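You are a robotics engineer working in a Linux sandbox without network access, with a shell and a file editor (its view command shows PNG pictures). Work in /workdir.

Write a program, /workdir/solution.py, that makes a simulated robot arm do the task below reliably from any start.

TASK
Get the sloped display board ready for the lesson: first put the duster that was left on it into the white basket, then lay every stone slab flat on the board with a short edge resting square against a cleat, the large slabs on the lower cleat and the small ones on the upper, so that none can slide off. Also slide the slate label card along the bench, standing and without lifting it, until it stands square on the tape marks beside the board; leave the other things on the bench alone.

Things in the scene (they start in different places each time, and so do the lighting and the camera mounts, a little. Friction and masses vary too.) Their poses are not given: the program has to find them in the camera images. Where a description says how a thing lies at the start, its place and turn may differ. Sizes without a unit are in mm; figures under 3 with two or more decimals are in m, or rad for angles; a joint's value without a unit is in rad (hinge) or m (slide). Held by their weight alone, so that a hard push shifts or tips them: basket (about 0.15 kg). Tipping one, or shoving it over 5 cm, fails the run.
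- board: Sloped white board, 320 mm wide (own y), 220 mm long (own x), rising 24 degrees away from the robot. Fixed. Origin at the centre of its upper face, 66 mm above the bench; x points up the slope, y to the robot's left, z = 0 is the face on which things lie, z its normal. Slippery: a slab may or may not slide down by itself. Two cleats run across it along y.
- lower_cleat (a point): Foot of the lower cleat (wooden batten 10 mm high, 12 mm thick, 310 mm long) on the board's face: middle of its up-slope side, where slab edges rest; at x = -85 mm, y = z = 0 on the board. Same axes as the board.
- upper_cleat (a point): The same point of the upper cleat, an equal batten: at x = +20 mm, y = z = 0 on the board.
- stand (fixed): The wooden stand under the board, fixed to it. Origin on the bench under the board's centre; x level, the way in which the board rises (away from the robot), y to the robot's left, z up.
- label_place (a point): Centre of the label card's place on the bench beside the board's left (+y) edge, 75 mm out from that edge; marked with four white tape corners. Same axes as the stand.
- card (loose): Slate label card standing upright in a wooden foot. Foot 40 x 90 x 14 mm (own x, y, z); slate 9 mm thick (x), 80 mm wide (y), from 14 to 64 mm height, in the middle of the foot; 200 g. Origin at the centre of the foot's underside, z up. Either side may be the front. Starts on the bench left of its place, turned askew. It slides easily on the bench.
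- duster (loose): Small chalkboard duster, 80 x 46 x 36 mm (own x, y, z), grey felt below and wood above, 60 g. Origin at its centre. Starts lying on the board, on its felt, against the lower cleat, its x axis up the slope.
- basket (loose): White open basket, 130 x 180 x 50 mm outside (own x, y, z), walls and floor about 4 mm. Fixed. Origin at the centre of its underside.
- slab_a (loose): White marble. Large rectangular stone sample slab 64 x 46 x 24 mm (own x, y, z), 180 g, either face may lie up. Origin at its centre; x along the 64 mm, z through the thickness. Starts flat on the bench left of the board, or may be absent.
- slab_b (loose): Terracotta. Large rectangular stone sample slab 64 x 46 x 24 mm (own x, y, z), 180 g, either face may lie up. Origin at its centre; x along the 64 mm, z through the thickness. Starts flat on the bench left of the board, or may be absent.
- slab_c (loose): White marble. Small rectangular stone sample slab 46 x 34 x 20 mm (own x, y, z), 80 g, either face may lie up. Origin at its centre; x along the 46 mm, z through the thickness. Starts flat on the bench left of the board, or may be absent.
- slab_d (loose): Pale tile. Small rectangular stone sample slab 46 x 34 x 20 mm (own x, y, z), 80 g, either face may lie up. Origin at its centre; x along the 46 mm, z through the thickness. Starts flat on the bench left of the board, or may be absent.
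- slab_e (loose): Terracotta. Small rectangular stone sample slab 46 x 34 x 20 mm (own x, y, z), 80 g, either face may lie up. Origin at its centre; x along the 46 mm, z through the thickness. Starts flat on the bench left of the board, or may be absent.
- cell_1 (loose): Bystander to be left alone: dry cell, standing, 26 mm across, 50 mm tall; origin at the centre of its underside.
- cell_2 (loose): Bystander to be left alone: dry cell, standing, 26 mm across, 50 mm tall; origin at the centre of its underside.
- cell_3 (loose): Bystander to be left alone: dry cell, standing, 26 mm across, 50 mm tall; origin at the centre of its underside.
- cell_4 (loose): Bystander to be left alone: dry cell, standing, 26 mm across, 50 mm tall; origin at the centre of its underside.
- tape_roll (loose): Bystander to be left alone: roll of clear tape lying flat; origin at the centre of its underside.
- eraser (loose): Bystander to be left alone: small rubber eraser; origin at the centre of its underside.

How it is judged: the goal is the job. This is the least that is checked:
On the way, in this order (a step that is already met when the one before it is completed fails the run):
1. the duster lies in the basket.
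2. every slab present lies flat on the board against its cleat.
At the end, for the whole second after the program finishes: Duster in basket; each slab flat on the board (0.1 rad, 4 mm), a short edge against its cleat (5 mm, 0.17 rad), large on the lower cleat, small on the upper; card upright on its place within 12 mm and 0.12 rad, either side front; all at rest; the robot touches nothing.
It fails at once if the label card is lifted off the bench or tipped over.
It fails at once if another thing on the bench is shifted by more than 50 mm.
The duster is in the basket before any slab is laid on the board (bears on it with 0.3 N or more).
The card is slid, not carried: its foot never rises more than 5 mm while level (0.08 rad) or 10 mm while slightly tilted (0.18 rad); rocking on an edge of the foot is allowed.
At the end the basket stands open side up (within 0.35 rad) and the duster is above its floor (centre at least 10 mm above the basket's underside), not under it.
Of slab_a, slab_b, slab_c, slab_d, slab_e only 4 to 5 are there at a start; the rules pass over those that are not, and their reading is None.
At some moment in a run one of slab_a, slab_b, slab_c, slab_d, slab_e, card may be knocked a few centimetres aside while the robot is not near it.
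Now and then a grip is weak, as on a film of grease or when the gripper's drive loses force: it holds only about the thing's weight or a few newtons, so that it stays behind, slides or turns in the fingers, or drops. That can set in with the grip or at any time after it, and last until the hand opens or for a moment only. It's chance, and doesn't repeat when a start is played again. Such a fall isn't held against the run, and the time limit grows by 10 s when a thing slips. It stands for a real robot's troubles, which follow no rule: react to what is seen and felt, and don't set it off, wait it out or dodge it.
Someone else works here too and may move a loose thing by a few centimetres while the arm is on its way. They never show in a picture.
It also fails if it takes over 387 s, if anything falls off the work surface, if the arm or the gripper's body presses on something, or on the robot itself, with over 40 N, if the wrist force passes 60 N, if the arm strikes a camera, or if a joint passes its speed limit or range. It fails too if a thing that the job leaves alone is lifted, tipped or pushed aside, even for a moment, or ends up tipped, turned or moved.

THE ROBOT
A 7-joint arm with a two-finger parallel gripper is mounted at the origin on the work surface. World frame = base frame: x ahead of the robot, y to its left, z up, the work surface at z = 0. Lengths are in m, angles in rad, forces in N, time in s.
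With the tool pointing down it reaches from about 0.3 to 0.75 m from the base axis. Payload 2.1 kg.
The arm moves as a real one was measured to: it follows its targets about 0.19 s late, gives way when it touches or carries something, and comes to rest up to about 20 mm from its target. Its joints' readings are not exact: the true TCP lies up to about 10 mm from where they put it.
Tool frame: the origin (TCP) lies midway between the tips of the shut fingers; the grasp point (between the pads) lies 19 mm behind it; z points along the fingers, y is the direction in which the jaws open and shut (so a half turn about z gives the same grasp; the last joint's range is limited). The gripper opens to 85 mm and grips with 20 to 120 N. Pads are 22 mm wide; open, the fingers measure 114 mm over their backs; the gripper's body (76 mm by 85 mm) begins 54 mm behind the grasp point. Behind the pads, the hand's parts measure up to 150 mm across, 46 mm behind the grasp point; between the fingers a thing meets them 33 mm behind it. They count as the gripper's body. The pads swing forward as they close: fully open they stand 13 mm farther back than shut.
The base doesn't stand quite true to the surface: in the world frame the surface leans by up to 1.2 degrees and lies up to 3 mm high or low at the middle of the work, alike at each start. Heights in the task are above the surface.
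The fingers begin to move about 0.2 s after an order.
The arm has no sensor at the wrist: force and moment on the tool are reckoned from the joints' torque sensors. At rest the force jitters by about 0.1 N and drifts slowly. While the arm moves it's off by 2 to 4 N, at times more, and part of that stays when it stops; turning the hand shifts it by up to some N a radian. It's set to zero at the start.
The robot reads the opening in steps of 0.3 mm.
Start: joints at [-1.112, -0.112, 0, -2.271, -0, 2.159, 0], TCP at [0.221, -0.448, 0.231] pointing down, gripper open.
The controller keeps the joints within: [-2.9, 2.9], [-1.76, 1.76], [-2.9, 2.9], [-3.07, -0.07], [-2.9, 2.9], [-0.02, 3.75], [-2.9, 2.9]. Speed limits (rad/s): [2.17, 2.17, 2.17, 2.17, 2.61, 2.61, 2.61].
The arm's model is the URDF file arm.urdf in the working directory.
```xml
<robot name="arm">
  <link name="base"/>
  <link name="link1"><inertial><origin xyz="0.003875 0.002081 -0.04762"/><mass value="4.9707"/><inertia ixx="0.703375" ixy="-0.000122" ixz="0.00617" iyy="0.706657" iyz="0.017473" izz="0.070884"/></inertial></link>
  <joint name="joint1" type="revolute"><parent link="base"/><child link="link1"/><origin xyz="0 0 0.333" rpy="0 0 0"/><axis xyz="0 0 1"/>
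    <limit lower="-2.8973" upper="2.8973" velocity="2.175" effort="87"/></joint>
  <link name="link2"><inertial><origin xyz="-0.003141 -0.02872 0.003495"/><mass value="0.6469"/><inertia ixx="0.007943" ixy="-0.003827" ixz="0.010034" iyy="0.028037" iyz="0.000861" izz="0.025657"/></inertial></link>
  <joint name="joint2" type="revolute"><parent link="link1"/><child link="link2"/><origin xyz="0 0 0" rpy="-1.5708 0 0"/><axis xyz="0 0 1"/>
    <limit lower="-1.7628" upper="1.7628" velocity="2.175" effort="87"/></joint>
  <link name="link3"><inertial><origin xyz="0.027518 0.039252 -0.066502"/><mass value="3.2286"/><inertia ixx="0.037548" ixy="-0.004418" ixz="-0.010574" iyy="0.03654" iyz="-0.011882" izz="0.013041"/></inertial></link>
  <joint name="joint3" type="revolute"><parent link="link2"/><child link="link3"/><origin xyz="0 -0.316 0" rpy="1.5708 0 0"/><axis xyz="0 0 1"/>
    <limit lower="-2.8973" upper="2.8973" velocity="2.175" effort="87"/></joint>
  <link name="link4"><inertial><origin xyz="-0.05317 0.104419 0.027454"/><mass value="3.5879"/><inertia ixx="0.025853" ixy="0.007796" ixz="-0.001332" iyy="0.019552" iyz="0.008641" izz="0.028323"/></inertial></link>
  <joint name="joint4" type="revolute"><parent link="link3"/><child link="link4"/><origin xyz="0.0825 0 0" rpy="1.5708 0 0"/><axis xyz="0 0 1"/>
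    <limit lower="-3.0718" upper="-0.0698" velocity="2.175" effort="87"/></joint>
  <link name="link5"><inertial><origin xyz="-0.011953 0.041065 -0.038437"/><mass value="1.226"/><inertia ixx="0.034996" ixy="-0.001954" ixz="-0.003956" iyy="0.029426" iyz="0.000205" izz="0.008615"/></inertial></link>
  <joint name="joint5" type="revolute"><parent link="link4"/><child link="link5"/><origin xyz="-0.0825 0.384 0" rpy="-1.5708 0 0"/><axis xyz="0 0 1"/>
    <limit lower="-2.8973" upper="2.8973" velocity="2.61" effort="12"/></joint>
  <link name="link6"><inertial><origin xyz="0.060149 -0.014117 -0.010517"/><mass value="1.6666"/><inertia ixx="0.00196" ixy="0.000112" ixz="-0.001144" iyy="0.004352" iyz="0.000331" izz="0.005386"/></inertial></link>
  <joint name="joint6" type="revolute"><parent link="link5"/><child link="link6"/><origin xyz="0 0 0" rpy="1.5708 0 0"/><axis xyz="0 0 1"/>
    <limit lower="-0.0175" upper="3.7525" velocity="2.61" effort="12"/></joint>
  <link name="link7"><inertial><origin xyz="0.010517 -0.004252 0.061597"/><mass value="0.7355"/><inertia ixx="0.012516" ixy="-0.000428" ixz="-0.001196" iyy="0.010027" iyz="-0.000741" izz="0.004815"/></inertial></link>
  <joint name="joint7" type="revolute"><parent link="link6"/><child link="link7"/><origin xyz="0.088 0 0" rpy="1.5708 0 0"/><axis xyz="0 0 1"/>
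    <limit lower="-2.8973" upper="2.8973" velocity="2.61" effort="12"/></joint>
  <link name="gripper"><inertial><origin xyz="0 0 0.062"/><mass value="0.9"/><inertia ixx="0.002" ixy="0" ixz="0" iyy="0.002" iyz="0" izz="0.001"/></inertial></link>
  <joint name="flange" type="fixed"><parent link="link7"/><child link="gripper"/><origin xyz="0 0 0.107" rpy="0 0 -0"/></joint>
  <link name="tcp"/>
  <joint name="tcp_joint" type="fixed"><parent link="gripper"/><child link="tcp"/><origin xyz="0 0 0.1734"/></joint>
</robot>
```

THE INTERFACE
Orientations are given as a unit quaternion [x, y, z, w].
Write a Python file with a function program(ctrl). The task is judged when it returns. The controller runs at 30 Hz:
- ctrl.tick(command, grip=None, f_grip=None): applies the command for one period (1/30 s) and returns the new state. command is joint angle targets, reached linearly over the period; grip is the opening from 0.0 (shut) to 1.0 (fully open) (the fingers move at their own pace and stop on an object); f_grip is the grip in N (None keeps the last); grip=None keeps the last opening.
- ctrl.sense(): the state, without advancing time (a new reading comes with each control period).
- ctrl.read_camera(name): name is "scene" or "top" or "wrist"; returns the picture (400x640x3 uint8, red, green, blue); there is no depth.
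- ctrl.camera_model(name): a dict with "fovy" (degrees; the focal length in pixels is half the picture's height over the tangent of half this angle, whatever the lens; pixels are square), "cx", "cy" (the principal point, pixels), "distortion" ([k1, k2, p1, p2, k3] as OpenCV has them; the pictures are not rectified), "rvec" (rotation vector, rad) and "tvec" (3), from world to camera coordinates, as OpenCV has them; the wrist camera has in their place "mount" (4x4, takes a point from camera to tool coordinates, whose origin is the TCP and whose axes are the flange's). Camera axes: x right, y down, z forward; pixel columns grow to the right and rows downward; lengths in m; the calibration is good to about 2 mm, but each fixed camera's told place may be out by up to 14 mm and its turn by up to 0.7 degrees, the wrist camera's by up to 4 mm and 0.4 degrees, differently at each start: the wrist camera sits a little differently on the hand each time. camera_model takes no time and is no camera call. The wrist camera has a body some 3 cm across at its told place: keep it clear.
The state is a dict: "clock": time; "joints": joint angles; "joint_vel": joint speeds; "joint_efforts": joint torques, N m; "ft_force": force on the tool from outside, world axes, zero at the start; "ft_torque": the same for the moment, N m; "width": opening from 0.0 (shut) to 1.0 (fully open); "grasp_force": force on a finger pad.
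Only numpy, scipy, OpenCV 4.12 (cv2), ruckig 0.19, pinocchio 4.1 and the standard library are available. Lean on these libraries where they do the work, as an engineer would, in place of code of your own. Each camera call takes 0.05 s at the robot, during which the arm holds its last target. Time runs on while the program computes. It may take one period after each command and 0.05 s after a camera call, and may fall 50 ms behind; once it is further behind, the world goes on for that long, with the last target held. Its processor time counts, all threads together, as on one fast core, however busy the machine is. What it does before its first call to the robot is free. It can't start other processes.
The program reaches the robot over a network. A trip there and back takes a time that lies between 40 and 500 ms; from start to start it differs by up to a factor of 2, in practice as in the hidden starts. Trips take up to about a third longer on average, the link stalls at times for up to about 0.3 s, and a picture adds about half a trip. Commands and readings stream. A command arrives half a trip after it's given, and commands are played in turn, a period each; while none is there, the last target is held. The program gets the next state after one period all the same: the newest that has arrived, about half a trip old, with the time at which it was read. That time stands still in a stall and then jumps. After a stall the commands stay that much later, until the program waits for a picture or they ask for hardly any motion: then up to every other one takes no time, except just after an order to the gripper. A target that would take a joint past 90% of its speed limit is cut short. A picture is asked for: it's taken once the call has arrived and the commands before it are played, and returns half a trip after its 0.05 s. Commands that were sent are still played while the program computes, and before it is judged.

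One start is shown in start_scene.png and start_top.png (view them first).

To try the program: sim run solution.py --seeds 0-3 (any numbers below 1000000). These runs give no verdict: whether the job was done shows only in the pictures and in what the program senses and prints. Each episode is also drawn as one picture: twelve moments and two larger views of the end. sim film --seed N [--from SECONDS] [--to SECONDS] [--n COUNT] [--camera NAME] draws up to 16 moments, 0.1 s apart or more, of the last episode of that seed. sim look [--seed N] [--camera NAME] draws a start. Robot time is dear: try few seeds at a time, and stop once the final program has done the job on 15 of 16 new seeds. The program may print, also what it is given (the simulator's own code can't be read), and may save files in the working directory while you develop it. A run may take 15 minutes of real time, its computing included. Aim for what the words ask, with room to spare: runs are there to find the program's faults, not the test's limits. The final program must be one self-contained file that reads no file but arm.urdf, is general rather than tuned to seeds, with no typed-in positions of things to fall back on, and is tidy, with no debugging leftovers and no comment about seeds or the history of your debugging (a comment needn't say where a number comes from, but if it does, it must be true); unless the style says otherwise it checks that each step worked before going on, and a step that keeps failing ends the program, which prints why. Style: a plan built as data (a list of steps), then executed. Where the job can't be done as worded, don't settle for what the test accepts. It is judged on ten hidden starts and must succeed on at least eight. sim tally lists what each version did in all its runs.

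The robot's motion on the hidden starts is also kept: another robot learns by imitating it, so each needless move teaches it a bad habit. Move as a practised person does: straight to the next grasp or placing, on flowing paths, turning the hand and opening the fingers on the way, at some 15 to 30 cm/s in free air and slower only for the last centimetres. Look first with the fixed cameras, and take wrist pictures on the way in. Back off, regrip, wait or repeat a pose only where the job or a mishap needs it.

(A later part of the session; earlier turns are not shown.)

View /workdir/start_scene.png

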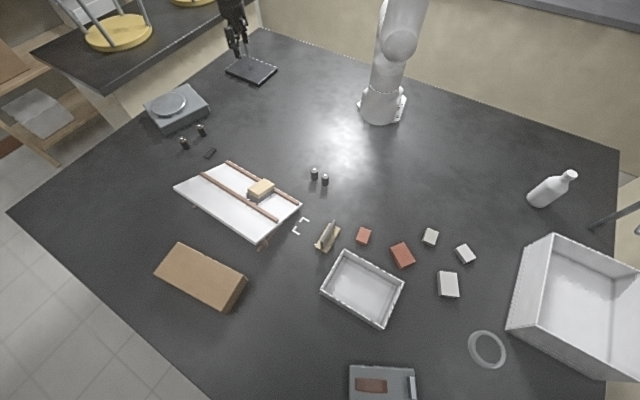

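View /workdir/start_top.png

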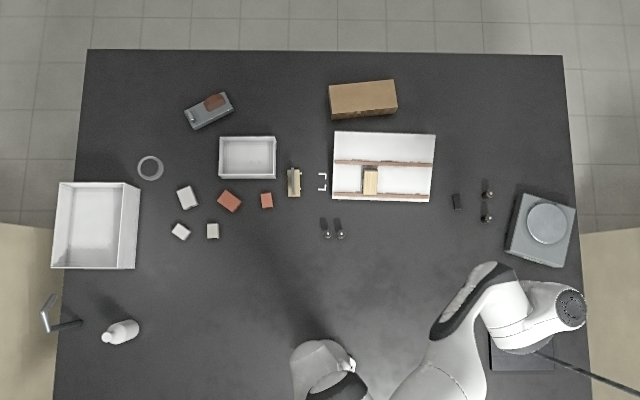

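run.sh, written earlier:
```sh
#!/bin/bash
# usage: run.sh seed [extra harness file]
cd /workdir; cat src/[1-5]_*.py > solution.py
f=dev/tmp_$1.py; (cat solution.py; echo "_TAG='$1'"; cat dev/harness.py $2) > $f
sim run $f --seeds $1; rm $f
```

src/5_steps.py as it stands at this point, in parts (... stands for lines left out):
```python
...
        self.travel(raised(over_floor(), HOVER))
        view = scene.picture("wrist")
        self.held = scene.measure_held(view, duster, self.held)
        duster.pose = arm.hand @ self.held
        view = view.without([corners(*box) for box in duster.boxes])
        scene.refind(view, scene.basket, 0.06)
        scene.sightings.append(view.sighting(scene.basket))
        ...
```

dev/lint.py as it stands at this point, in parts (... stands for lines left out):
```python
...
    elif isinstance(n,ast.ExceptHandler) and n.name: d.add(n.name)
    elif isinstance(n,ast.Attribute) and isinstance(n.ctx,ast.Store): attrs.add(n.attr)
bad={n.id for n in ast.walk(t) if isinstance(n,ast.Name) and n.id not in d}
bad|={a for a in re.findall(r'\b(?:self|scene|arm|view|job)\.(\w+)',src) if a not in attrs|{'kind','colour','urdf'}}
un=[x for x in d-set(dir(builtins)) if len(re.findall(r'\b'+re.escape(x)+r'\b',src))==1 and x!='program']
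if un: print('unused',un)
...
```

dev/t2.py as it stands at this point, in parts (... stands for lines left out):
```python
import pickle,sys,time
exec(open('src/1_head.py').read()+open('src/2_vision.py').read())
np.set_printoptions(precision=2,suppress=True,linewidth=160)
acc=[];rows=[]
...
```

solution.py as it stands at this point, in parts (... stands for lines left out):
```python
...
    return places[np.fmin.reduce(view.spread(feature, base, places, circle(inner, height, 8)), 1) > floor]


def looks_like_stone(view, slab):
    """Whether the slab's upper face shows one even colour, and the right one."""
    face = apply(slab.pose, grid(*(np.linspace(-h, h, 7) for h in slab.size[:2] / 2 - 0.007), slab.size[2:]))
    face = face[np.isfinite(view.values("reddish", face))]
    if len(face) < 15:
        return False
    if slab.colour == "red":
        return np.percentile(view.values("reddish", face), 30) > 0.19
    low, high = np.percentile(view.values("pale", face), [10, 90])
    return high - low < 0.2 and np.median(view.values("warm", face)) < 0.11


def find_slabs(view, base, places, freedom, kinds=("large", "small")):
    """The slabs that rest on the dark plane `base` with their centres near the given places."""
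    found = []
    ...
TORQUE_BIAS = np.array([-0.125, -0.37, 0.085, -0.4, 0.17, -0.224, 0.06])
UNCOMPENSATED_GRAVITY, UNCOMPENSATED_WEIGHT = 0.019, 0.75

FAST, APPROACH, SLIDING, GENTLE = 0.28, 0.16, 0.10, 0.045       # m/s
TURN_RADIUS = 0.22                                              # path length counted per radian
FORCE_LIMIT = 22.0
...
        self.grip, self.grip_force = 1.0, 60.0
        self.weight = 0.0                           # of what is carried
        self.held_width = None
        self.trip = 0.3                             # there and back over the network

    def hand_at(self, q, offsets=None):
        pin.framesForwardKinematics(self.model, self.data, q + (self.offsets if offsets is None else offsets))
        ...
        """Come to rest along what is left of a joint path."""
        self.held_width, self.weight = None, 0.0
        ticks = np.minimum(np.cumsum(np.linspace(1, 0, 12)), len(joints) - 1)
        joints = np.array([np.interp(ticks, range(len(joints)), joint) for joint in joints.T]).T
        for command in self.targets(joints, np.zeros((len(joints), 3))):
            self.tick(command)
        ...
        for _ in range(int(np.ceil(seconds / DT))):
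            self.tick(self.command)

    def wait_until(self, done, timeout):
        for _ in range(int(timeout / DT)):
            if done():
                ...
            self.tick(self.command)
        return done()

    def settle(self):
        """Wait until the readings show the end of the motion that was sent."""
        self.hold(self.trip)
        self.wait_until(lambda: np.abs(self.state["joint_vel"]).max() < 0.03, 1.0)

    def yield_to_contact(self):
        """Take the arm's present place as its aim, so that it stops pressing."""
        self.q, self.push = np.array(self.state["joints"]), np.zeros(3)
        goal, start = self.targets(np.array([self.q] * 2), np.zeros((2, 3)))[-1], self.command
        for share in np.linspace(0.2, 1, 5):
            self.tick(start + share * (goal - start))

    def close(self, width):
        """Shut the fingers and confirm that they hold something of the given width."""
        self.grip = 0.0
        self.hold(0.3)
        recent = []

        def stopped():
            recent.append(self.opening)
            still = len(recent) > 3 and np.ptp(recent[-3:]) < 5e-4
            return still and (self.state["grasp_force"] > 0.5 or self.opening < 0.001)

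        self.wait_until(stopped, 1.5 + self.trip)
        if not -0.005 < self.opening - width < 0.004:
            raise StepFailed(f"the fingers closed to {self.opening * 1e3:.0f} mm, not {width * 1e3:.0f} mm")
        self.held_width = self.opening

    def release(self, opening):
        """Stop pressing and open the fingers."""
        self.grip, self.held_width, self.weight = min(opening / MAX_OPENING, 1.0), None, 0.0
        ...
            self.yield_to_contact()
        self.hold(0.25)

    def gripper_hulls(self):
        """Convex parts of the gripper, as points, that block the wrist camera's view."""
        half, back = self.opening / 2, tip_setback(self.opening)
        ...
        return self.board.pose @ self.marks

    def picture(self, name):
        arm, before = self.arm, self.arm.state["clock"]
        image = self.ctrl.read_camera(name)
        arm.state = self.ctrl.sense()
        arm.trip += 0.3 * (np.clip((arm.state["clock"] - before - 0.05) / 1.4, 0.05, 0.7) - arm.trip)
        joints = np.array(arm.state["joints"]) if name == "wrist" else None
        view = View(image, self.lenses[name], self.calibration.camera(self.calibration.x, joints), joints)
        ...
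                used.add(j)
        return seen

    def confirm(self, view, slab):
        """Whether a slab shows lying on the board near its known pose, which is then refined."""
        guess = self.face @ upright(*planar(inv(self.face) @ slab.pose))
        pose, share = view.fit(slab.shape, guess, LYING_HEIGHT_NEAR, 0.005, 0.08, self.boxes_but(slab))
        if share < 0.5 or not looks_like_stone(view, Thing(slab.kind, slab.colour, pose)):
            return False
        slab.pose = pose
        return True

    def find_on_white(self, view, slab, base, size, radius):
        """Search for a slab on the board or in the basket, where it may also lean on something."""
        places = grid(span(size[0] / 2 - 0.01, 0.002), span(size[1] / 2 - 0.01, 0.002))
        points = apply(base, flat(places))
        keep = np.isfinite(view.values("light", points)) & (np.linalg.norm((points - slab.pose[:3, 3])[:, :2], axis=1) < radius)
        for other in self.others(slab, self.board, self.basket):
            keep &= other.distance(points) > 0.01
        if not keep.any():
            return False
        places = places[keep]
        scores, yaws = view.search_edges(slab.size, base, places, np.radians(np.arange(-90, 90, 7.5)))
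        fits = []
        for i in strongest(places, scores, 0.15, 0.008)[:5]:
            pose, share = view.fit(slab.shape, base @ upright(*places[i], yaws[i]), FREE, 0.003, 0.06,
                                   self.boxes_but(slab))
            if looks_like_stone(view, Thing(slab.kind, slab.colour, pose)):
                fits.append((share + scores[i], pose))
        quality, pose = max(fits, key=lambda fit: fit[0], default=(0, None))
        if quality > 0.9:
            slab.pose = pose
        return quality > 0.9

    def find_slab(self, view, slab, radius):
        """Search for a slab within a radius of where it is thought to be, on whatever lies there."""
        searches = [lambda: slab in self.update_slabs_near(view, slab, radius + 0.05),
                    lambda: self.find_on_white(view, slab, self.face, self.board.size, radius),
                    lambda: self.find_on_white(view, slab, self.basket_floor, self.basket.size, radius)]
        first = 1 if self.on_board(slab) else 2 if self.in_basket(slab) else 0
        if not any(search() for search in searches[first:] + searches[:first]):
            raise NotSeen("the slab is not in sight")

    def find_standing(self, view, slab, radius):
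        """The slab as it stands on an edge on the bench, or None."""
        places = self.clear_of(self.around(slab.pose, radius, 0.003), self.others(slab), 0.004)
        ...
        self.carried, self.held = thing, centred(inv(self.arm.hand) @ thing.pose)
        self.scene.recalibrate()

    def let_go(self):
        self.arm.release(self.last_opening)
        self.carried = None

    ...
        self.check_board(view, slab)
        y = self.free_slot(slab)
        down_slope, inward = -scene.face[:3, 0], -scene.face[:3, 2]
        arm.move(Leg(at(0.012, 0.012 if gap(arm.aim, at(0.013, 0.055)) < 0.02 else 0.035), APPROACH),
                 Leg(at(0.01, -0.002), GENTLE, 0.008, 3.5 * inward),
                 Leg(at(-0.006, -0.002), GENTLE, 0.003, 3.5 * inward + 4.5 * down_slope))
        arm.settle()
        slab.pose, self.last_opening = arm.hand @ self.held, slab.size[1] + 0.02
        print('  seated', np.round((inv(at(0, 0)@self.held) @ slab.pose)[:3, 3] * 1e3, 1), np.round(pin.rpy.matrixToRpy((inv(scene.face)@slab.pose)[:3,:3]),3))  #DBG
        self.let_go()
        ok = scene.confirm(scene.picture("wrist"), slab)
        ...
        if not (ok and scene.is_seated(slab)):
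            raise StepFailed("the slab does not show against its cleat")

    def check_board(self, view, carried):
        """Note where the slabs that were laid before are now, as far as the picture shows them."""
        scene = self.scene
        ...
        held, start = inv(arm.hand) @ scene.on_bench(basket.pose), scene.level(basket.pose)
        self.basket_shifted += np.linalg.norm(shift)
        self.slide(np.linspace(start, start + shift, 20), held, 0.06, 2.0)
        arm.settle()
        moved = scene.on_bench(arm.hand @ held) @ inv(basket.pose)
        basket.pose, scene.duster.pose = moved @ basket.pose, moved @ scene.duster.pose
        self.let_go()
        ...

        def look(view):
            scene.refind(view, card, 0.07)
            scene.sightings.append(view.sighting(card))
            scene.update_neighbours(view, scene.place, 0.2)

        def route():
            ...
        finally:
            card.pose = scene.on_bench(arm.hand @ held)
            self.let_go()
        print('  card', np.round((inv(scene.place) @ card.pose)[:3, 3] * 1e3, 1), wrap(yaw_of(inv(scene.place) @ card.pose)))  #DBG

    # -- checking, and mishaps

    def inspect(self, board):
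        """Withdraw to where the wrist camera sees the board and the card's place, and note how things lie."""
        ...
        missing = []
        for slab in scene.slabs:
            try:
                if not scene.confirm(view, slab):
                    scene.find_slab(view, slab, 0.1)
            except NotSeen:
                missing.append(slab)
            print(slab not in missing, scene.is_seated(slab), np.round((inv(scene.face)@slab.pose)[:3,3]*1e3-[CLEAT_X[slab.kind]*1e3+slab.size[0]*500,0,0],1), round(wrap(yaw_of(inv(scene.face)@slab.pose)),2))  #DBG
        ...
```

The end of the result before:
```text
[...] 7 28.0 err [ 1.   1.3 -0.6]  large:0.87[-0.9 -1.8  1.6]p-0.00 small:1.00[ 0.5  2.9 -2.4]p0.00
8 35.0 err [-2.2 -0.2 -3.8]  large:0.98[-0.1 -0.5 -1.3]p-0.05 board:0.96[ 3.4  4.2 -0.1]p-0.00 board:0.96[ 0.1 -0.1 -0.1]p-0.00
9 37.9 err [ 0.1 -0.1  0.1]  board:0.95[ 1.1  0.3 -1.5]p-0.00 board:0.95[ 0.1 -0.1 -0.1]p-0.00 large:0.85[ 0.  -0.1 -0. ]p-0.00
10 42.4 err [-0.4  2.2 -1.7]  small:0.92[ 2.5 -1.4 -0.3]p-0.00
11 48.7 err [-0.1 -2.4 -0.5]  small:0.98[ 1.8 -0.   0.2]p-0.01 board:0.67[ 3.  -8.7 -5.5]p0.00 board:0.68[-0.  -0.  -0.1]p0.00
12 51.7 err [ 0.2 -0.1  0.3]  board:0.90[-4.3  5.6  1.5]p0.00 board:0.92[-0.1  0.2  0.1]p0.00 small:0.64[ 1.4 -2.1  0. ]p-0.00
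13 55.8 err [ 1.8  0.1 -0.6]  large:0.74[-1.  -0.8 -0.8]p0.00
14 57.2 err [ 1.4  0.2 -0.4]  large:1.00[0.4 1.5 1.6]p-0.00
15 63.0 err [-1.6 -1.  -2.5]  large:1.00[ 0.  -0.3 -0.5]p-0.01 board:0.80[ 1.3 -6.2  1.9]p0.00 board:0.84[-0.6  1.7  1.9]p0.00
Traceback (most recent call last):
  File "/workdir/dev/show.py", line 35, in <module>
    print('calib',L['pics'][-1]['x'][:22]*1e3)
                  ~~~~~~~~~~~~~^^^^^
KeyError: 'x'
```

```bash
cd /workdir; sed -i "s/if a not in attrs|/if not a.isupper() and a not in attrs|/" dev/lint.py; python3 - <<'E'
p='src/5_steps.py'; s=open(p).read()
s=s.replace('''        duster.pose = arm.hand @ self.held
        view = view.without([corners(*box) for box in duster.boxes])''','''        view = view.without([corners(*box) for box in duster.shape.at(arm.hand @ self.held)])''')
open(p,'w').write(s)
E
dev/run.sh 0 && python3 dev/show.py 0
```

```text
seed 0: ran (104.29 s, 2.21 s of it while the program computed)
  peaks (forces smoothed over 0.04 s; joint_speed as a share of its limit): {'wrist_N': 18.26, 'joint_speed': 0.56}; upsets: ['slab_b knocked at 50.7 s']
  printed:
    21.2   seated [ 1.1 -0.7 -2.6] [-0.003 -0.017 -0.004]
    21.6   seen   True [ 0.4 -0.3 -0.7] [-0.     0.     0.001]
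    35.0   seated [ 0.4 -0.7  0.2] [-0.004 -0.013 -0.001]
    35.4   seen   True [ 0.9 -0.3  0.7] [ 0.    -0.     0.001]
    48.3   seated [-0.8 -2.1 -4.4] [-0.005 -0.015 -0.002]
    48.8   seen   True [ 0.4 -2.3 -0.3] [-0.    -0.    -0.018]
    61.9   seated [ 0.3 -0.8 -1. ] [-0.005 -0.015 -0.001]
    62.4   seen   True [ 0.6 -0.8 -2.2] [-0.   -0.   -0.02]
    75.4   seated [ 0.6 -1.6 -1.8] [-0.007 -0.016 -0.002]
    75.8   seen   True [-0.7 -0.8  0.7] [-0.    -0.    -0.007]
    85.8   card [-0.7 -2.1 -1.3] -0.004082245489384295
    87.9 True True [ 0.2 -2.6 -0.2] 0.01
    87.9 True False [12.4  4.7 -0.3] 0.05
    87.9 True True [ 0.  82.8 -0.6] 0.01
    87.9 True True [ -1.  -51.9  -1.1] -0.0
    87.9 True True [  0.2 -86.5  -0.5] 0.01
    87.9   card [-0.7 -1.  -4.2] 0.001376409003420509
    98.2   seated [-0.5 -1.5  0.2] [-0.005 -0.015 -0.004]
    98.7   seen   True [ 0.  -1.8 -1.3] [-0.    -0.    -0.008]
    100.6 True True [ 0.1 -2.7 -0.2] 0.0
    100.6 True True [-0.9 48.  -1.4] -0.0
    100.6 True True [-0.  82.8 -0.7] 0.01
    100.6 True True [ -1.  -51.9  -1. ] 0.0
    100.6 True True [  0.2 -86.6  -0.5] 0.01
    100.6   card [-0.9 -0.6 -5.1] -0.0005108999638387957
    100.6 The board is ready.
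seed 0 drawn, picture: /workdir/pics/film_70_0.png
1 run
0 0.3 err [-0. -0.  0.]  board:0.89[ 0.5 -0.3 -0. ]p0.00 basket:0.93[-1.4 -3.5  0. ]p-0.00 duster:0.87[ 5.5 -4.6  0. ]p0.00 duster:0.21[1.2 3.1 0. ]p0.00 duster:0.00[0. 0. 0.]p-0.00 duster:0.87[ 5.5 -4.6  0. ]p0.00 small:0.89[-1.8 -1.1  0. ]p-0.00 large:0.90[ 0.4  1.4 -0. ]p-0.00 small:0.85[ 1.6 -2.2  0. ]p-0.00 large:0.84[ 1.3 -1.9 -0. ]p-0.00 small:0.98[ 2.8 -0.1 -0. ]p-0.00 large:0.69[ 0.8  3.4 -0. ]p-0.00 small:0.43[0.4 8.7 0. ]p-0.00 card:0.86[-1.2 -0.2  0. ]p0.00
1 3.7 err [-0.3  0.9 -2.1]  board:0.93[ 1.  -0.5 -1.2]p-0.00 duster:0.89[ 4.9 -1.4  0. ]p0.00 duster:0.00[0. 0. 0.]p-0.00 duster:0.00[0. 0. 0.]p-0.00 duster:0.89[ 4.9 -1.4  0. ]p0.00
2 8.9 err [ 1.5 -0.8  0.2]  duster:1.00[-0.9  0.6 -0.4]p0.00 basket:1.00[-0.2  1.3  0.6]p-0.00
3 11.1 err [-0.3 -0.8 -0.5] 
4 13.4 err [-2.4  0.7  0.3]  small:0.87[ 1.  -0.1 -2.3]p-0.00
5 19.2 err [ 0.3 -1.9  0.3]  small:0.94[-0.2  0.5  1.1]p-0.02 board:0.96[-2.6  1.6  4.2]p0.00
6 22.1 err [ 0.1 -0.1  0.1]  small:0.94[-0.7  0.4 -0.7]p0.00
7 26.7 err [ 1.9 -0.2 -0.8]  large:0.90[-0.4  0.8  2.1]p0.00 large:0.91[ 2.3  7.7 -0.9]p0.00
8 33.0 err [-2.4 -0.7 -2.7]  large:0.96[1.  0.4 0.8]p-0.00 board:1.00[-1.2 -0.4 -1.2]p-0.00
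9 35.9 err [ 0.1 -0.1  0.1]  large:0.82[0.5 0.3 0.7]p-0.00
10 40.2 err [ 1.2  0.  -1.4]  small:0.93[ 0.9 -1.9  0.7]p-0.00 small:0.96[-0.7  0.  -0.1]p-0.00
11 46.4 err [-0.1 -2.7  0.1]  small:0.96[ 0.5  0.1 -0.6]p-0.02 board:0.91[-2.  -0.4 -0.3]p0.00 large:0.91[-1.7 -1.3 -1.3]p-0.00 small:0.97[ 0.2 -1.6 -1.5]p0.00
12 49.3 err [ 0.2 -0.1  0.2]  small:0.78[ 1.2 -0.2 -0.3]p-0.00
13 53.9 err [ 1.1  1.1 -0.7]  large:0.87[ 0.8 -0.1  0.7]p-0.00
14 60.0 err [-2.4 -0.9 -3.2]  large:0.98[1.  0.1 1.1]p-0.01 board:0.95[-1.4  1.3  0.1]p-0.00 large:0.97[ 0.9 -0.  -0.6]p-0.00
15 63.0 err [ 0.1 -0.   0.1]  large:0.89[ 0.3  0.1 -2.2]p-0.00
16 67.1 err [-0.2  3.4 -1.5]  small:0.89[-0.7  0.2  0.4]p-0.00
17 73.1 err [-0.8 -2.  -0.8]  small:0.88[ 0.6  0.1 -0.6]p0.02 board:0.97[-1.9 -1.4  3.6]p0.00 small:0.88[-0.2 -0.3 -0.7]p0.00 large:0.91[-1.4 -0.3 -2.3]p-0.00 large:1.00[-1.  -1.  -4.4]p0.01 large:0.61[ 0.6 -0.4 -4.9]p0.01 large:0.51[-1.1  2.2  4.7]p0.02 large:0.52[0.9 3.  0.5]p0.07 large:0.61[ 0.7 -1.8 -5.8]p-0.06 large:0.87[-0.7 -0.4 -1.1]p-0.00 small:0.95[-0.2  0.3 -0.7]p0.00
18 76.4 err [ 0.2 -0.   0.2]  small:0.83[-1.3  0.8  0.7]p-0.00
19 79.5 err [-4.4  0.7 -3.1]  card:0.84[ 1.1 -0.1 -1.8]p0.00 card:0.84[ 0.3  2.  -1.7]p0.00
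20 84.1 err [-0.1 -2.6 -0.2]  card:0.81[ 0.1 -0.4 -1. ]p0.00 marks:0.94[-0.1  1.   1.3]p-0.00
21 88.6 err [ 0.  -1.2 -0.1]  board:0.97[-0.9  0.5  0.5]p-0.00 small:0.72[-0.1  0.1 -0.2]p0.00 large:0.54[-3.4 -2.4 -0.3]p0.00 small:0.72[ 0.7 -1.4 -0.6]p0.00 large:0.94[-0.5  0.1 -1.1]p-0.00 small:0.99[-0.2  0.1 -0.5]p0.00 card:0.94[-0.2  4.  -2.3]p0.00 marks:0.94[ 0.  -1.5  0.5]p0.00
22 90.4 err [-2.4 -0.7 -0.5]  board:0.92[-0.2  0.   0.1]p-0.00 large:0.95[-0.5  0.3 -2.6]p0.06 large:0.72[ 2.   1.9 -3.3]p-0.06 large:0.61[ 3.  -1.3 -2.1]p-0.04 large:0.67[ 2.2  3.7 10.2]p0.04 large:0.78[ 2.8 -1.7 -4.1]p-0.02
23 92.1 err [2.8 0.5 1.2]  board:0.85[-0.1  0.9 -2.2]p-0.00 large:0.98[ 0.5 -0.8 -4.1]p0.01 large:0.80[1.5 0.7 5.9]p0.01 large:0.76[ 4.7 -1.6  5.7]p-0.02 large:0.65[ 2.2 -1.1 -1.2]p-0.20 large:0.40[ 1.5 -1.8  1.4]p-0.02
24 96.2 err [-1.   1.6 -1.4]  large:1.00[ 1.9 -0.   3.7]p-0.02 board:0.93[-0.7  0.8 -0.2]p-0.00 large:1.00[ 0.9  0.1 -1.1]p0.00
25 99.2 err [-0.5  0.2 -0.7]  large:0.71[ 0.5 -0.3 -1.3]p-0.00
26 101.2 err [ 2.5  1.3 -0.4]  board:0.99[-1.1  0.7  0.1]p0.00 small:0.78[-0.  -0.1 -0.2]p0.00 large:0.83[-1.  -0.2 -1.4]p-0.00 small:0.72[-0.  -0.  -0.7]p-0.00 large:0.91[-1.  -0.1 -1. ]p-0.00 small:0.96[ 0.  -0.  -0.5]p-0.00 card:0.98[-0.5  2.6 -3.2]p0.00 marks:0.94[ 0.1 -2.   0.3]p0.00
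calib [-2.2  0.5 -0.5 -4.2 23.6 -1.2 16.3 -0.7 -2.3 -1.5  0.8  1.8  1.8  2.8  3.2 -0.4 -2.3  1.2 -2.6 -1.1 -1.1  8. ]
```

View /workdir/pics/v1.png

View /workdir/pics/p.png

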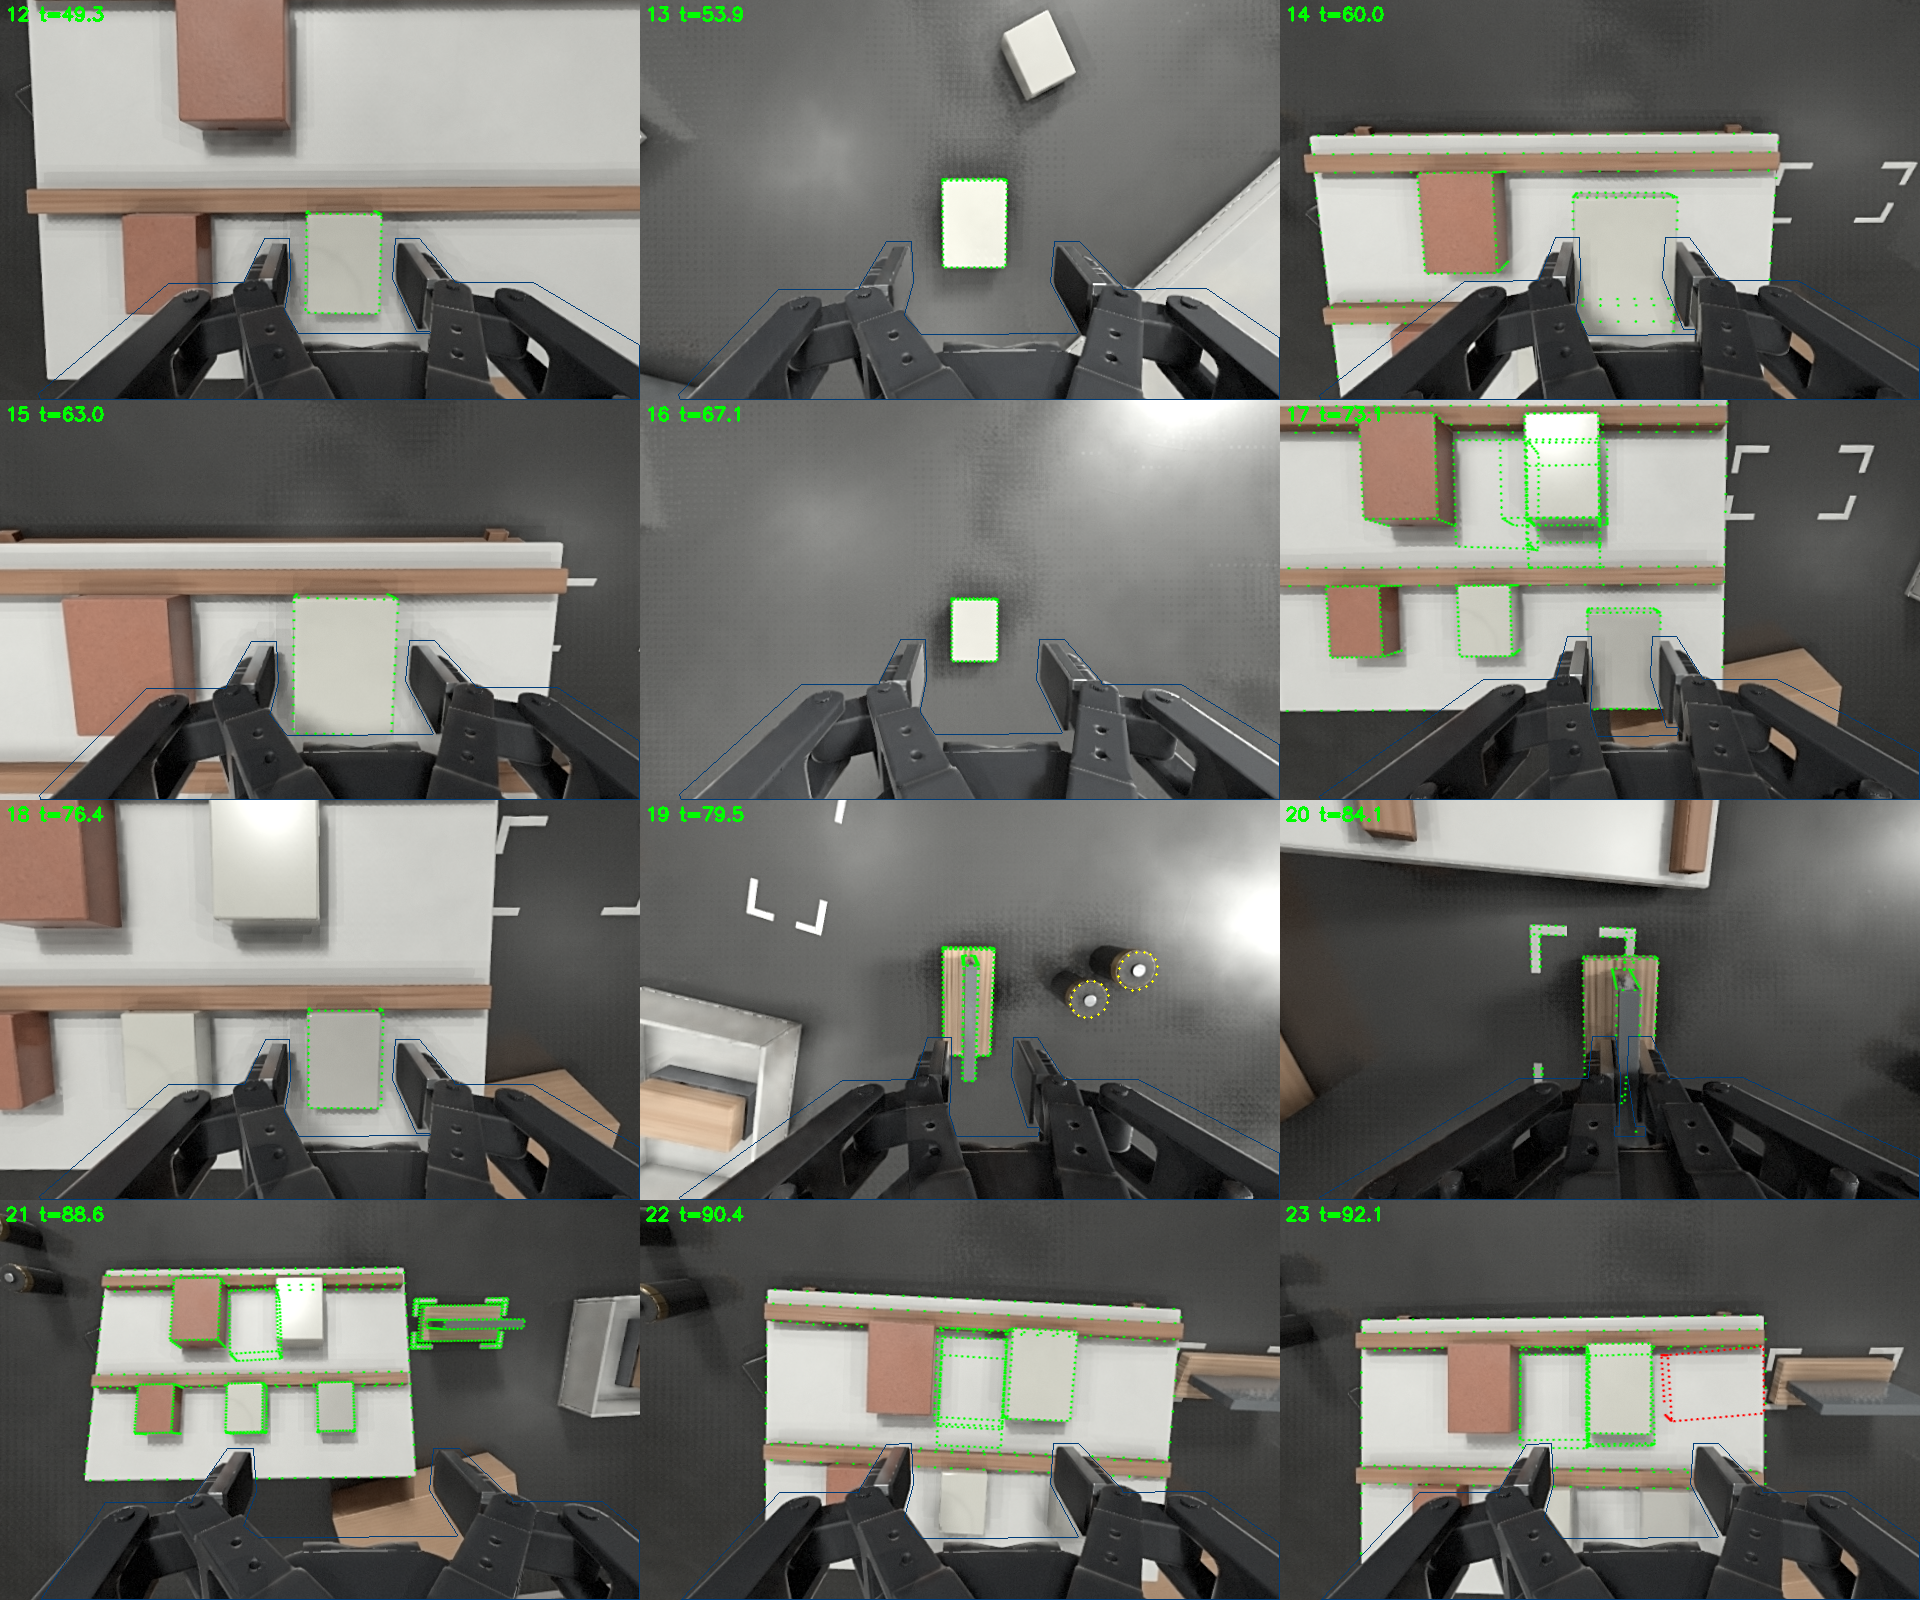

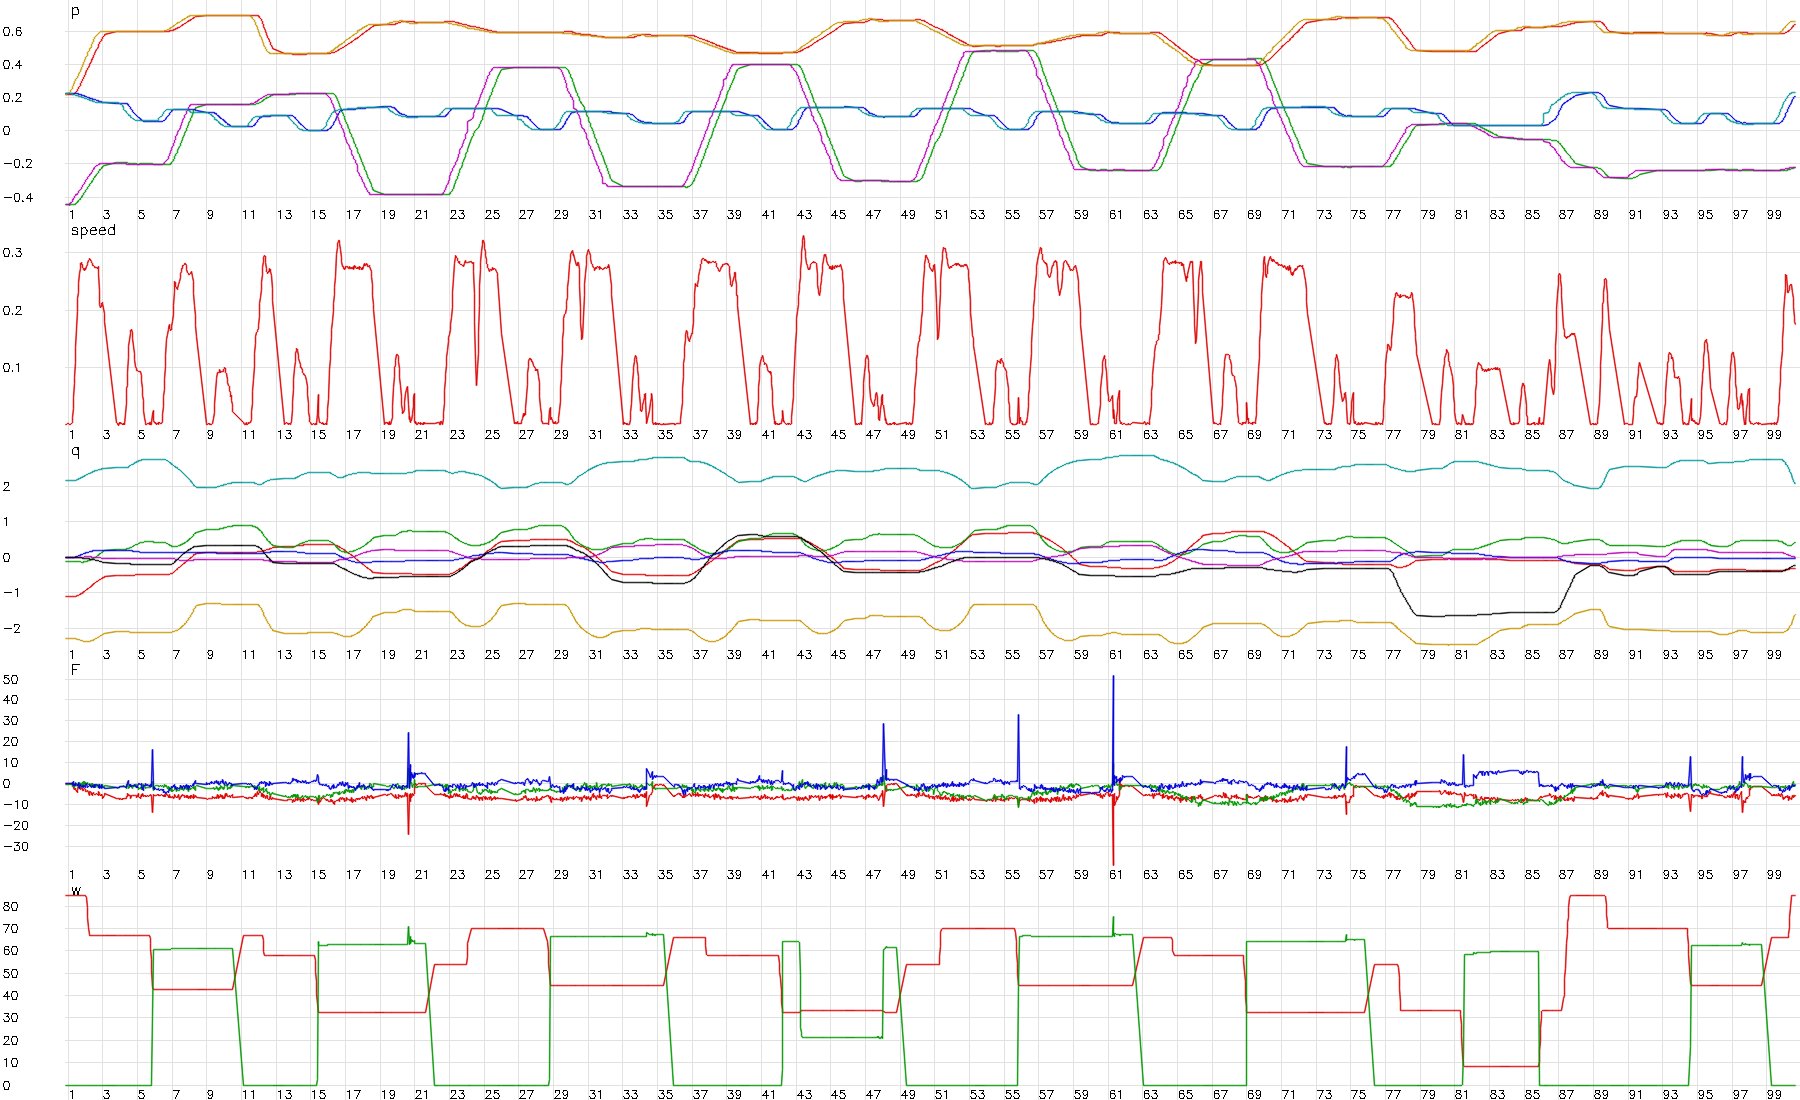

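```bash
cd /workdir; python3 - <<'E'
def sub(p,*pairs):
    s=open(p).read()
    for a,b in pairs:
        if isinstance(a,tuple): i=s.index(a[0]); j=s.index(a[1],i); s=s[:i]+b+s[j:]
        else: assert a in s,a; s=s.replace(a,b)
    open(p,'w').write(s)
import inspect; open('dev/sub.py','w').write('''def sub(p,*pairs):
    s=open(p).read()
    for a,b in pairs:
        if isinstance(a,tuple): i=s.index(a[0]); j=s.index(a[1],i); s=s[:i]+b+s[j:]
        else: assert a in s,a; s=s.replace(a,b)
    open(p,'w').write(s)
''')
sub('src/2_vision.py',(('def looks_like_stone','def find_slabs'),'''def looks_like_stone(view, slab):
    """Whether the slab's upper face mostly shows its colour."""
    face = apply(slab.pose, grid(*(np.linspace(-h, h, 7) for h in slab.size[:2] / 2 - 0.007), slab.size[2:]))
    face = face[np.isfinite(view.values("light", face))]
    if len(face) < 15:
        return False
    if slab.colour == "red":
        return np.median(view.values("reddish", face)) > 0.18
    return np.percentile(view.values("warm", face), 70) < 0.12


'''))
sub('src/4_scene.py',(('    def confirm','    def find_slab('),'''    def confirm(self, view, slab):
        """Whether a slab shows lying on the board near its known pose, which is then refined."""
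        guess = self.face @ upright(*planar(inv(self.face) @ slab.pose))
        pose, share = view.fit(slab.shape, guess, LYING_HEIGHT_NEAR, 0.005, 0.08, self.boxes_but(slab))
        if share < 0.55 or not looks_like_stone(view, Thing(slab.kind, slab.colour, pose)):
            return False
        slab.pose = pose
        return True

    def find_on_white(self, view, slab, base, size, radius):
        """Search for a slab on the board or in the basket, where it may also lean on something.
        Its known pose is kept to unless another one is clearly better."""
        known = planar(inv(base) @ slab.pose)
        places = grid(span(size[0] / 2 - 0.01, 0.002), span(size[1] / 2 - 0.01, 0.002))
        places = places[np.linalg.norm(places - known[:2], axis=1) < radius]
        points = apply(base, flat(places))
        keep = np.isfinite(view.values("light", points))
        for other in self.others(slab, self.board, self.basket):
            keep &= other.distance(points) > 0.012
        if not keep.any():
            return False
        places, hiding, fits = places[keep], self.boxes_but(slab), []

        def consider(guess, freedom, bonus):
            pose, share = view.fit(slab.shape, base @ upright(*guess), freedom, 0.003, 0.06, hiding)
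            if looks_like_stone(view, Thing(slab.kind, slab.colour, pose)):
                fits.append((share + bonus, pose))

        if abs((inv(base) @ slab.pose)[2, 3]) < 0.01:
            consider(known, LYING_HEIGHT_NEAR, 0.12)
        if not fits or fits[0][0] < 1.0:
            scores, yaws = view.search_edges(slab.size, base, places, np.radians(np.arange(-90, 90, 7.5)))
            for i in strongest(places, scores, 0.15, 0.008)[:4]:
                consider([*places[i], yaws[i]], LYING_HEIGHT_NEAR, 0.0)
                consider([*places[i], yaws[i]], FREE, -0.08)
        quality, pose = max(fits, key=lambda fit: fit[0], default=(0, None))
        if quality > 0.68:
            slab.pose = pose
        return quality > 0.68

'''))
sub('src/3_arm.py',("0.28, 0.16, 0.10, 0.045 ","0.28, 0.16, 0.12, 0.035 "),
(('    def settle','    def yield_to'),''),
(('    def release','    def gripper_hulls'),'''    def release(self, opening, rest=None):
        """Open the fingers, and meanwhile stop pressing: the aim goes to the pose `rest`, or stays."""
        self.grip, self.held_width, self.weight = min(opening / MAX_OPENING, 1.0), None, 0.0
        start, self.push = self.command, np.zeros(3)
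        self.q = self.q if rest is None else self.solve(rest, self.q)
        for share in np.linspace(-0.5, 1.5, 13).clip(0, 1):
            self.tick(start + share * (self.resting_command() - start))

'''),
('''        goal, start = self.targets(np.array([self.q] * 2), np.zeros((2, 3)))[-1], self.command
        for share in np.linspace(0.2, 1, 5):
            self.tick(start + share * (goal - start))
''','''        start = self.command
        for share in np.linspace(0.2, 1, 5):
            self.tick(start + share * (self.resting_command() - start))
'''),
('    def tick(','''    def resting_command(self):
        return self.targets(np.array([self.q] * 2), np.zeros((2, 3)))[0]

    def tick('''),
("1.5 + self.trip)","2.5)"),("        self.trip = 0.3                             # there and back over the network\n",""),
(('    def wait_until','    def yield_to'),''),
(('        recent = []','        if not -0.005'),'''        recent = []
        for _ in range(int(2.5 / DT)):
            self.tick(self.command)
            recent.append(self.opening)
            if len(recent) > 2 and np.ptp(recent[-3:]) < 5e-4 and (self.state["grasp_force"] > 0.5 or self.opening < 0.001):
                break
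'''))
sub('src/4_scene.py',('''        arm, before = self.arm, self.arm.state["clock"]
        image = self.ctrl.read_camera(name)
''','''        arm, image = self.arm, self.ctrl.read_camera(name)
'''),(('        arm.trip +=','        joints = np'),''))
sub('src/5_steps.py',('''    def let_go(self):
        self.arm.release(self.last_opening)''','''    def let_go(self, rest=None):
        self.arm.release(self.last_opening, rest)'''),
(('        arm.move(Leg(at(0.012','    def check_board'),'''        arm.move(Leg(at(0.012, 0.008 if gap(arm.aim, at(0.013, 0.055)) < 0.02 else 0.035), APPROACH),
                 Leg(at(0.01, -0.002), GENTLE, 0.004, 2.5 * inward),
                 Leg(at(-0.006, -0.002), GENTLE, 0.005, 3.5 * inward + 4 * down_slope))
        self.last_opening = slab.size[1] + 0.02
        self.let_go(at(-0.002, -0.001))
        view = scene.picture("wrist")
        slab.pose = arm.hand @ self.held
        a = np.round((inv(at(0, 0)@self.held) @ slab.pose)[:3, 3] * 1e3, 1)  #DBG
        ok = scene.confirm(view, slab)
        print('  seat', slab.kind, slab.colour, a, ok, np.round((inv(at(0, 0)@self.held) @ slab.pose)[:3, 3] * 1e3, 1), round(yaw_of(inv(scene.face)@slab.pose),3))  #DBG
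        if not (ok and scene.is_seated(slab)):
            raise StepFailed("the slab does not show against its cleat")

'''),
('''        arm.settle()
        moved = scene.on_bench(arm.hand @ held)''','''        moved = scene.on_bench(arm.aim @ held)'''),
('''            arm.settle()
        finally:
            card.pose = scene.on_bench(arm.hand @ held)''','''        finally:
            card.pose = scene.on_bench(arm.aim @ held)'''),
('''            scene.sightings.append(view.sighting(card))
''',''),
('''                if not scene.confirm(view, slab):
                    scene.find_slab(view, slab, 0.1)
''','''                scene.find_slab(view, slab, 0.08)
'''),
(('''        print('  card', np.round((inv(scene.place) @ card.pose)''','''
    # -- checking'''),''),
)
E
cat > dev/multi.sh <<'E'
#!/bin/bash
cd /workdir; cat src/[1-5]_*.py > solution.py; python3 dev/lint.py || exit 1
X=$1; shift; [ "$X" = "-" ] && X=""
one(){ f=dev/tmp_$1.py; (cat solution.py; echo "_TAG='$1'"; cat dev/harness.py $X) > $f; sim run $f --seeds $1 > data/out_$1.txt 2>&1; rm $f; }
for s in "$@"; do one $s & while [ $(jobs -r | wc -l) -ge 3 ]; do sleep 1; done; done; wait
for s in "$@"; do grep -v "^1 run\|printed:" data/out_$s.txt | sed 's/peaks (forces.*limit)//'; done
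E
chmod +x dev/multi.sh; time dev/multi.sh - 1 2 3
```

```text
seed 1: ran (108.52 s, 5.93 s of it while the program computed)
  : {'wrist_N': 16.1, 'joint_speed': 0.54}; upsets: ['slab_d knocked at 38.7 s']
    21.7   seat small pale [-3.2 -0.8 -4.6] True [ 1.  -1.9 -1.1] -0.011
    34.1   seat large pale [-3.3 -0.8 -3.4] True [ 0.3 -1.2 -1.4] -0.0
    47.5   seat small red [-3.7 -0.6 -3.6] True [ 1.2 -1.4 -1.9] -0.02
    58.6   seat large red [-4.1 -0.1 -2.3] True [ 0.4 -1.  -1.4] -0.021
    71.2   seat small pale [-3.6 -1.9 -4.1] True [ 0.9 -3.4 -1.4] -0.007
    82.0 True True [  0.  -55.2  -0.5] -0.0
    82.0 True True [ -0.  -50.4  -0.5] -0.0
    82.0 True True [ 1.000e-01 -1.282e+02 -2.000e-01] -0.01
    82.0 True False [ 0.1 78.4 -0.1] 0.01
    82.0 True True [-0.4 49.  -0.8] -0.02
    82.0   card [-0.2  1.6 -5.9] -0.0032143640012927133
    86.6 Trying to lay a small red slab: the fingers closed to 58 mm, not 34 mm.
    90.3 Trying to lay a small red slab: the fingers closed to 58 mm, not 34 mm.
    93.2 True True [  0.1 -55.2  -0.3] 0.0
    93.2 True True [  0.  -50.4  -0.3] -0.01
    93.2 True True [  -0.  -128.7   -0.4] -0.01
    93.2 True False [-0.9 77.7 -6. ] 0.0
    93.2 True True [-0.3 48.8 -0.8] -0.02
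    93.2   card [-0.1  1.5 -5.6] -0.00429953100068059
    97.7 Trying to lay a small red slab: the fingers closed to 58 mm, not 34 mm.
    100.7 True True [  0.2 -55.3  -0.3] -0.0
    100.7 True True [ -0.  -50.7  -0.4] -0.01
    100.7 True True [  -0.  -128.6   -0.3] -0.02
    100.7 True False [-1.2 71.5 -5.4] -0.01
    100.7 True True [-0.3 48.7 -0.7] -0.02
    100.7   card [-0.3  1.  -4.4] -0.006008672821025796
    105.1 True True [  0.1 -55.3  -0.4] -0.0
    105.1 True True [ -0.  -50.5  -0.4] -0.01
    105.1 True True [-1.000e-01 -1.284e+02 -3.000e-01] -0.01
    105.1 True False [-1.3 71.4 -6.3] -0.01
    105.1 True True [-0.7 48.7 -0.8] -0.01
    105.1   card [-0.3  1.1 -5. ] -0.005715848577545257
    105.1 Stopped: things keep ending up out of place.
seed 1 drawn, picture: /workdir/pics/film_72_1.png
seed 2: ran (81.41 s, 1.96 s of it while the program computed)
  : {'wrist_N': 18.74, 'joint_speed': 0.56}; upsets: ['basket was moved 19 mm at 7.1 s', 'card knocked at 51.5 s']
    21.0   seat large pale [-6.1 -0.8 -0.6] True [-9.7 -0.8 -1.3] 0.005
    21.0 Trying to lay a large pale slab: the slab does not show against its cleat.
    28.4 Trying to lay a small red slab: the fingers closed to 58 mm, not 34 mm.
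    38.2   seat small red [-2.9 -4.7  8.2] False [-2.9 -4.7  8.2] -0.004
    38.2 Trying to lay a small red slab: the slab does not show against its cleat.
    52.9   seat small pale [-3.8  0.3 -3.7] True [ 1.8 -0.3 -1.6] 0.007
    65.6   seat small pale [-3.6  0.6 -4.1] True [ 1.7  0.1 -2.5] -0.007
    77.7 True True [ 0.3 83.9  0.2] -0.06
    77.7 True True [ -0.3 -51.1  -0.7] -0.0
    77.7 True True [ 0.1  0.3 -0.4] -0.0
    77.7 True True [  0.2 -92.3  -0.3] 0.01
    77.7   card [-0.8 -3.4  0.2] -0.000680641835557827
    77.7 The board is ready.
seed 2 drawn, picture: /workdir/pics/film_71_2.png
seed 3: ran (93.43 s, 1.3 s of it while the program computed)
  : {'wrist_N': 21.0, 'joint_speed': 0.48}; upsets: ['basket was moved 25 mm at 7.3 s', 'card knocked at 32.2 s']
    21.1   seat small pale [-4.9 -4.5  6.8] False [-4.9 -4.5  6.8] -0.005
    21.1 Trying to lay a small pale slab: the slab does not show against its cleat.
    34.6   seat large red [-4.5  0.3 -2.9] True [ 0.1  0.1 -1.2] -0.004
    47.0   seat small pale [-4.2 -1.9 -3. ] True [ 1.1 -2.8 -1. ] 0.003
    59.2   seat small red [-4.2 -1.2 -2.7] True [ 1.3 -1.5 -1. ] 0.001
    71.1   seat large pale [-4.1  0.1 -2. ] True [-0.1 -0.6 -1.1] 0.002
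    77.1 The basket stood on the tape marks; slid it 18 mm aside.
    89.4 True True [ -0.3 -94.1  -0.6] -0.01
    89.4 True True [-0.3 -2.9 -0.5] -0.01
    89.4 True True [-0.8 49.3 -1.2] -0.0
    89.4 True True [ 0.3 83.1 -0.1] -0.0
    89.4 True True [ -0.9 -50.2  -0.5] -0.01
    89.4   card [-3.5  1.3 -1.9] 0.00843457606814968
    89.4 The board is ready.
seed 3 drawn, picture: /workdir/pics/film_73_3.png

real	1m31.903s
user	0m1.113s
sys	0m0.133s
```

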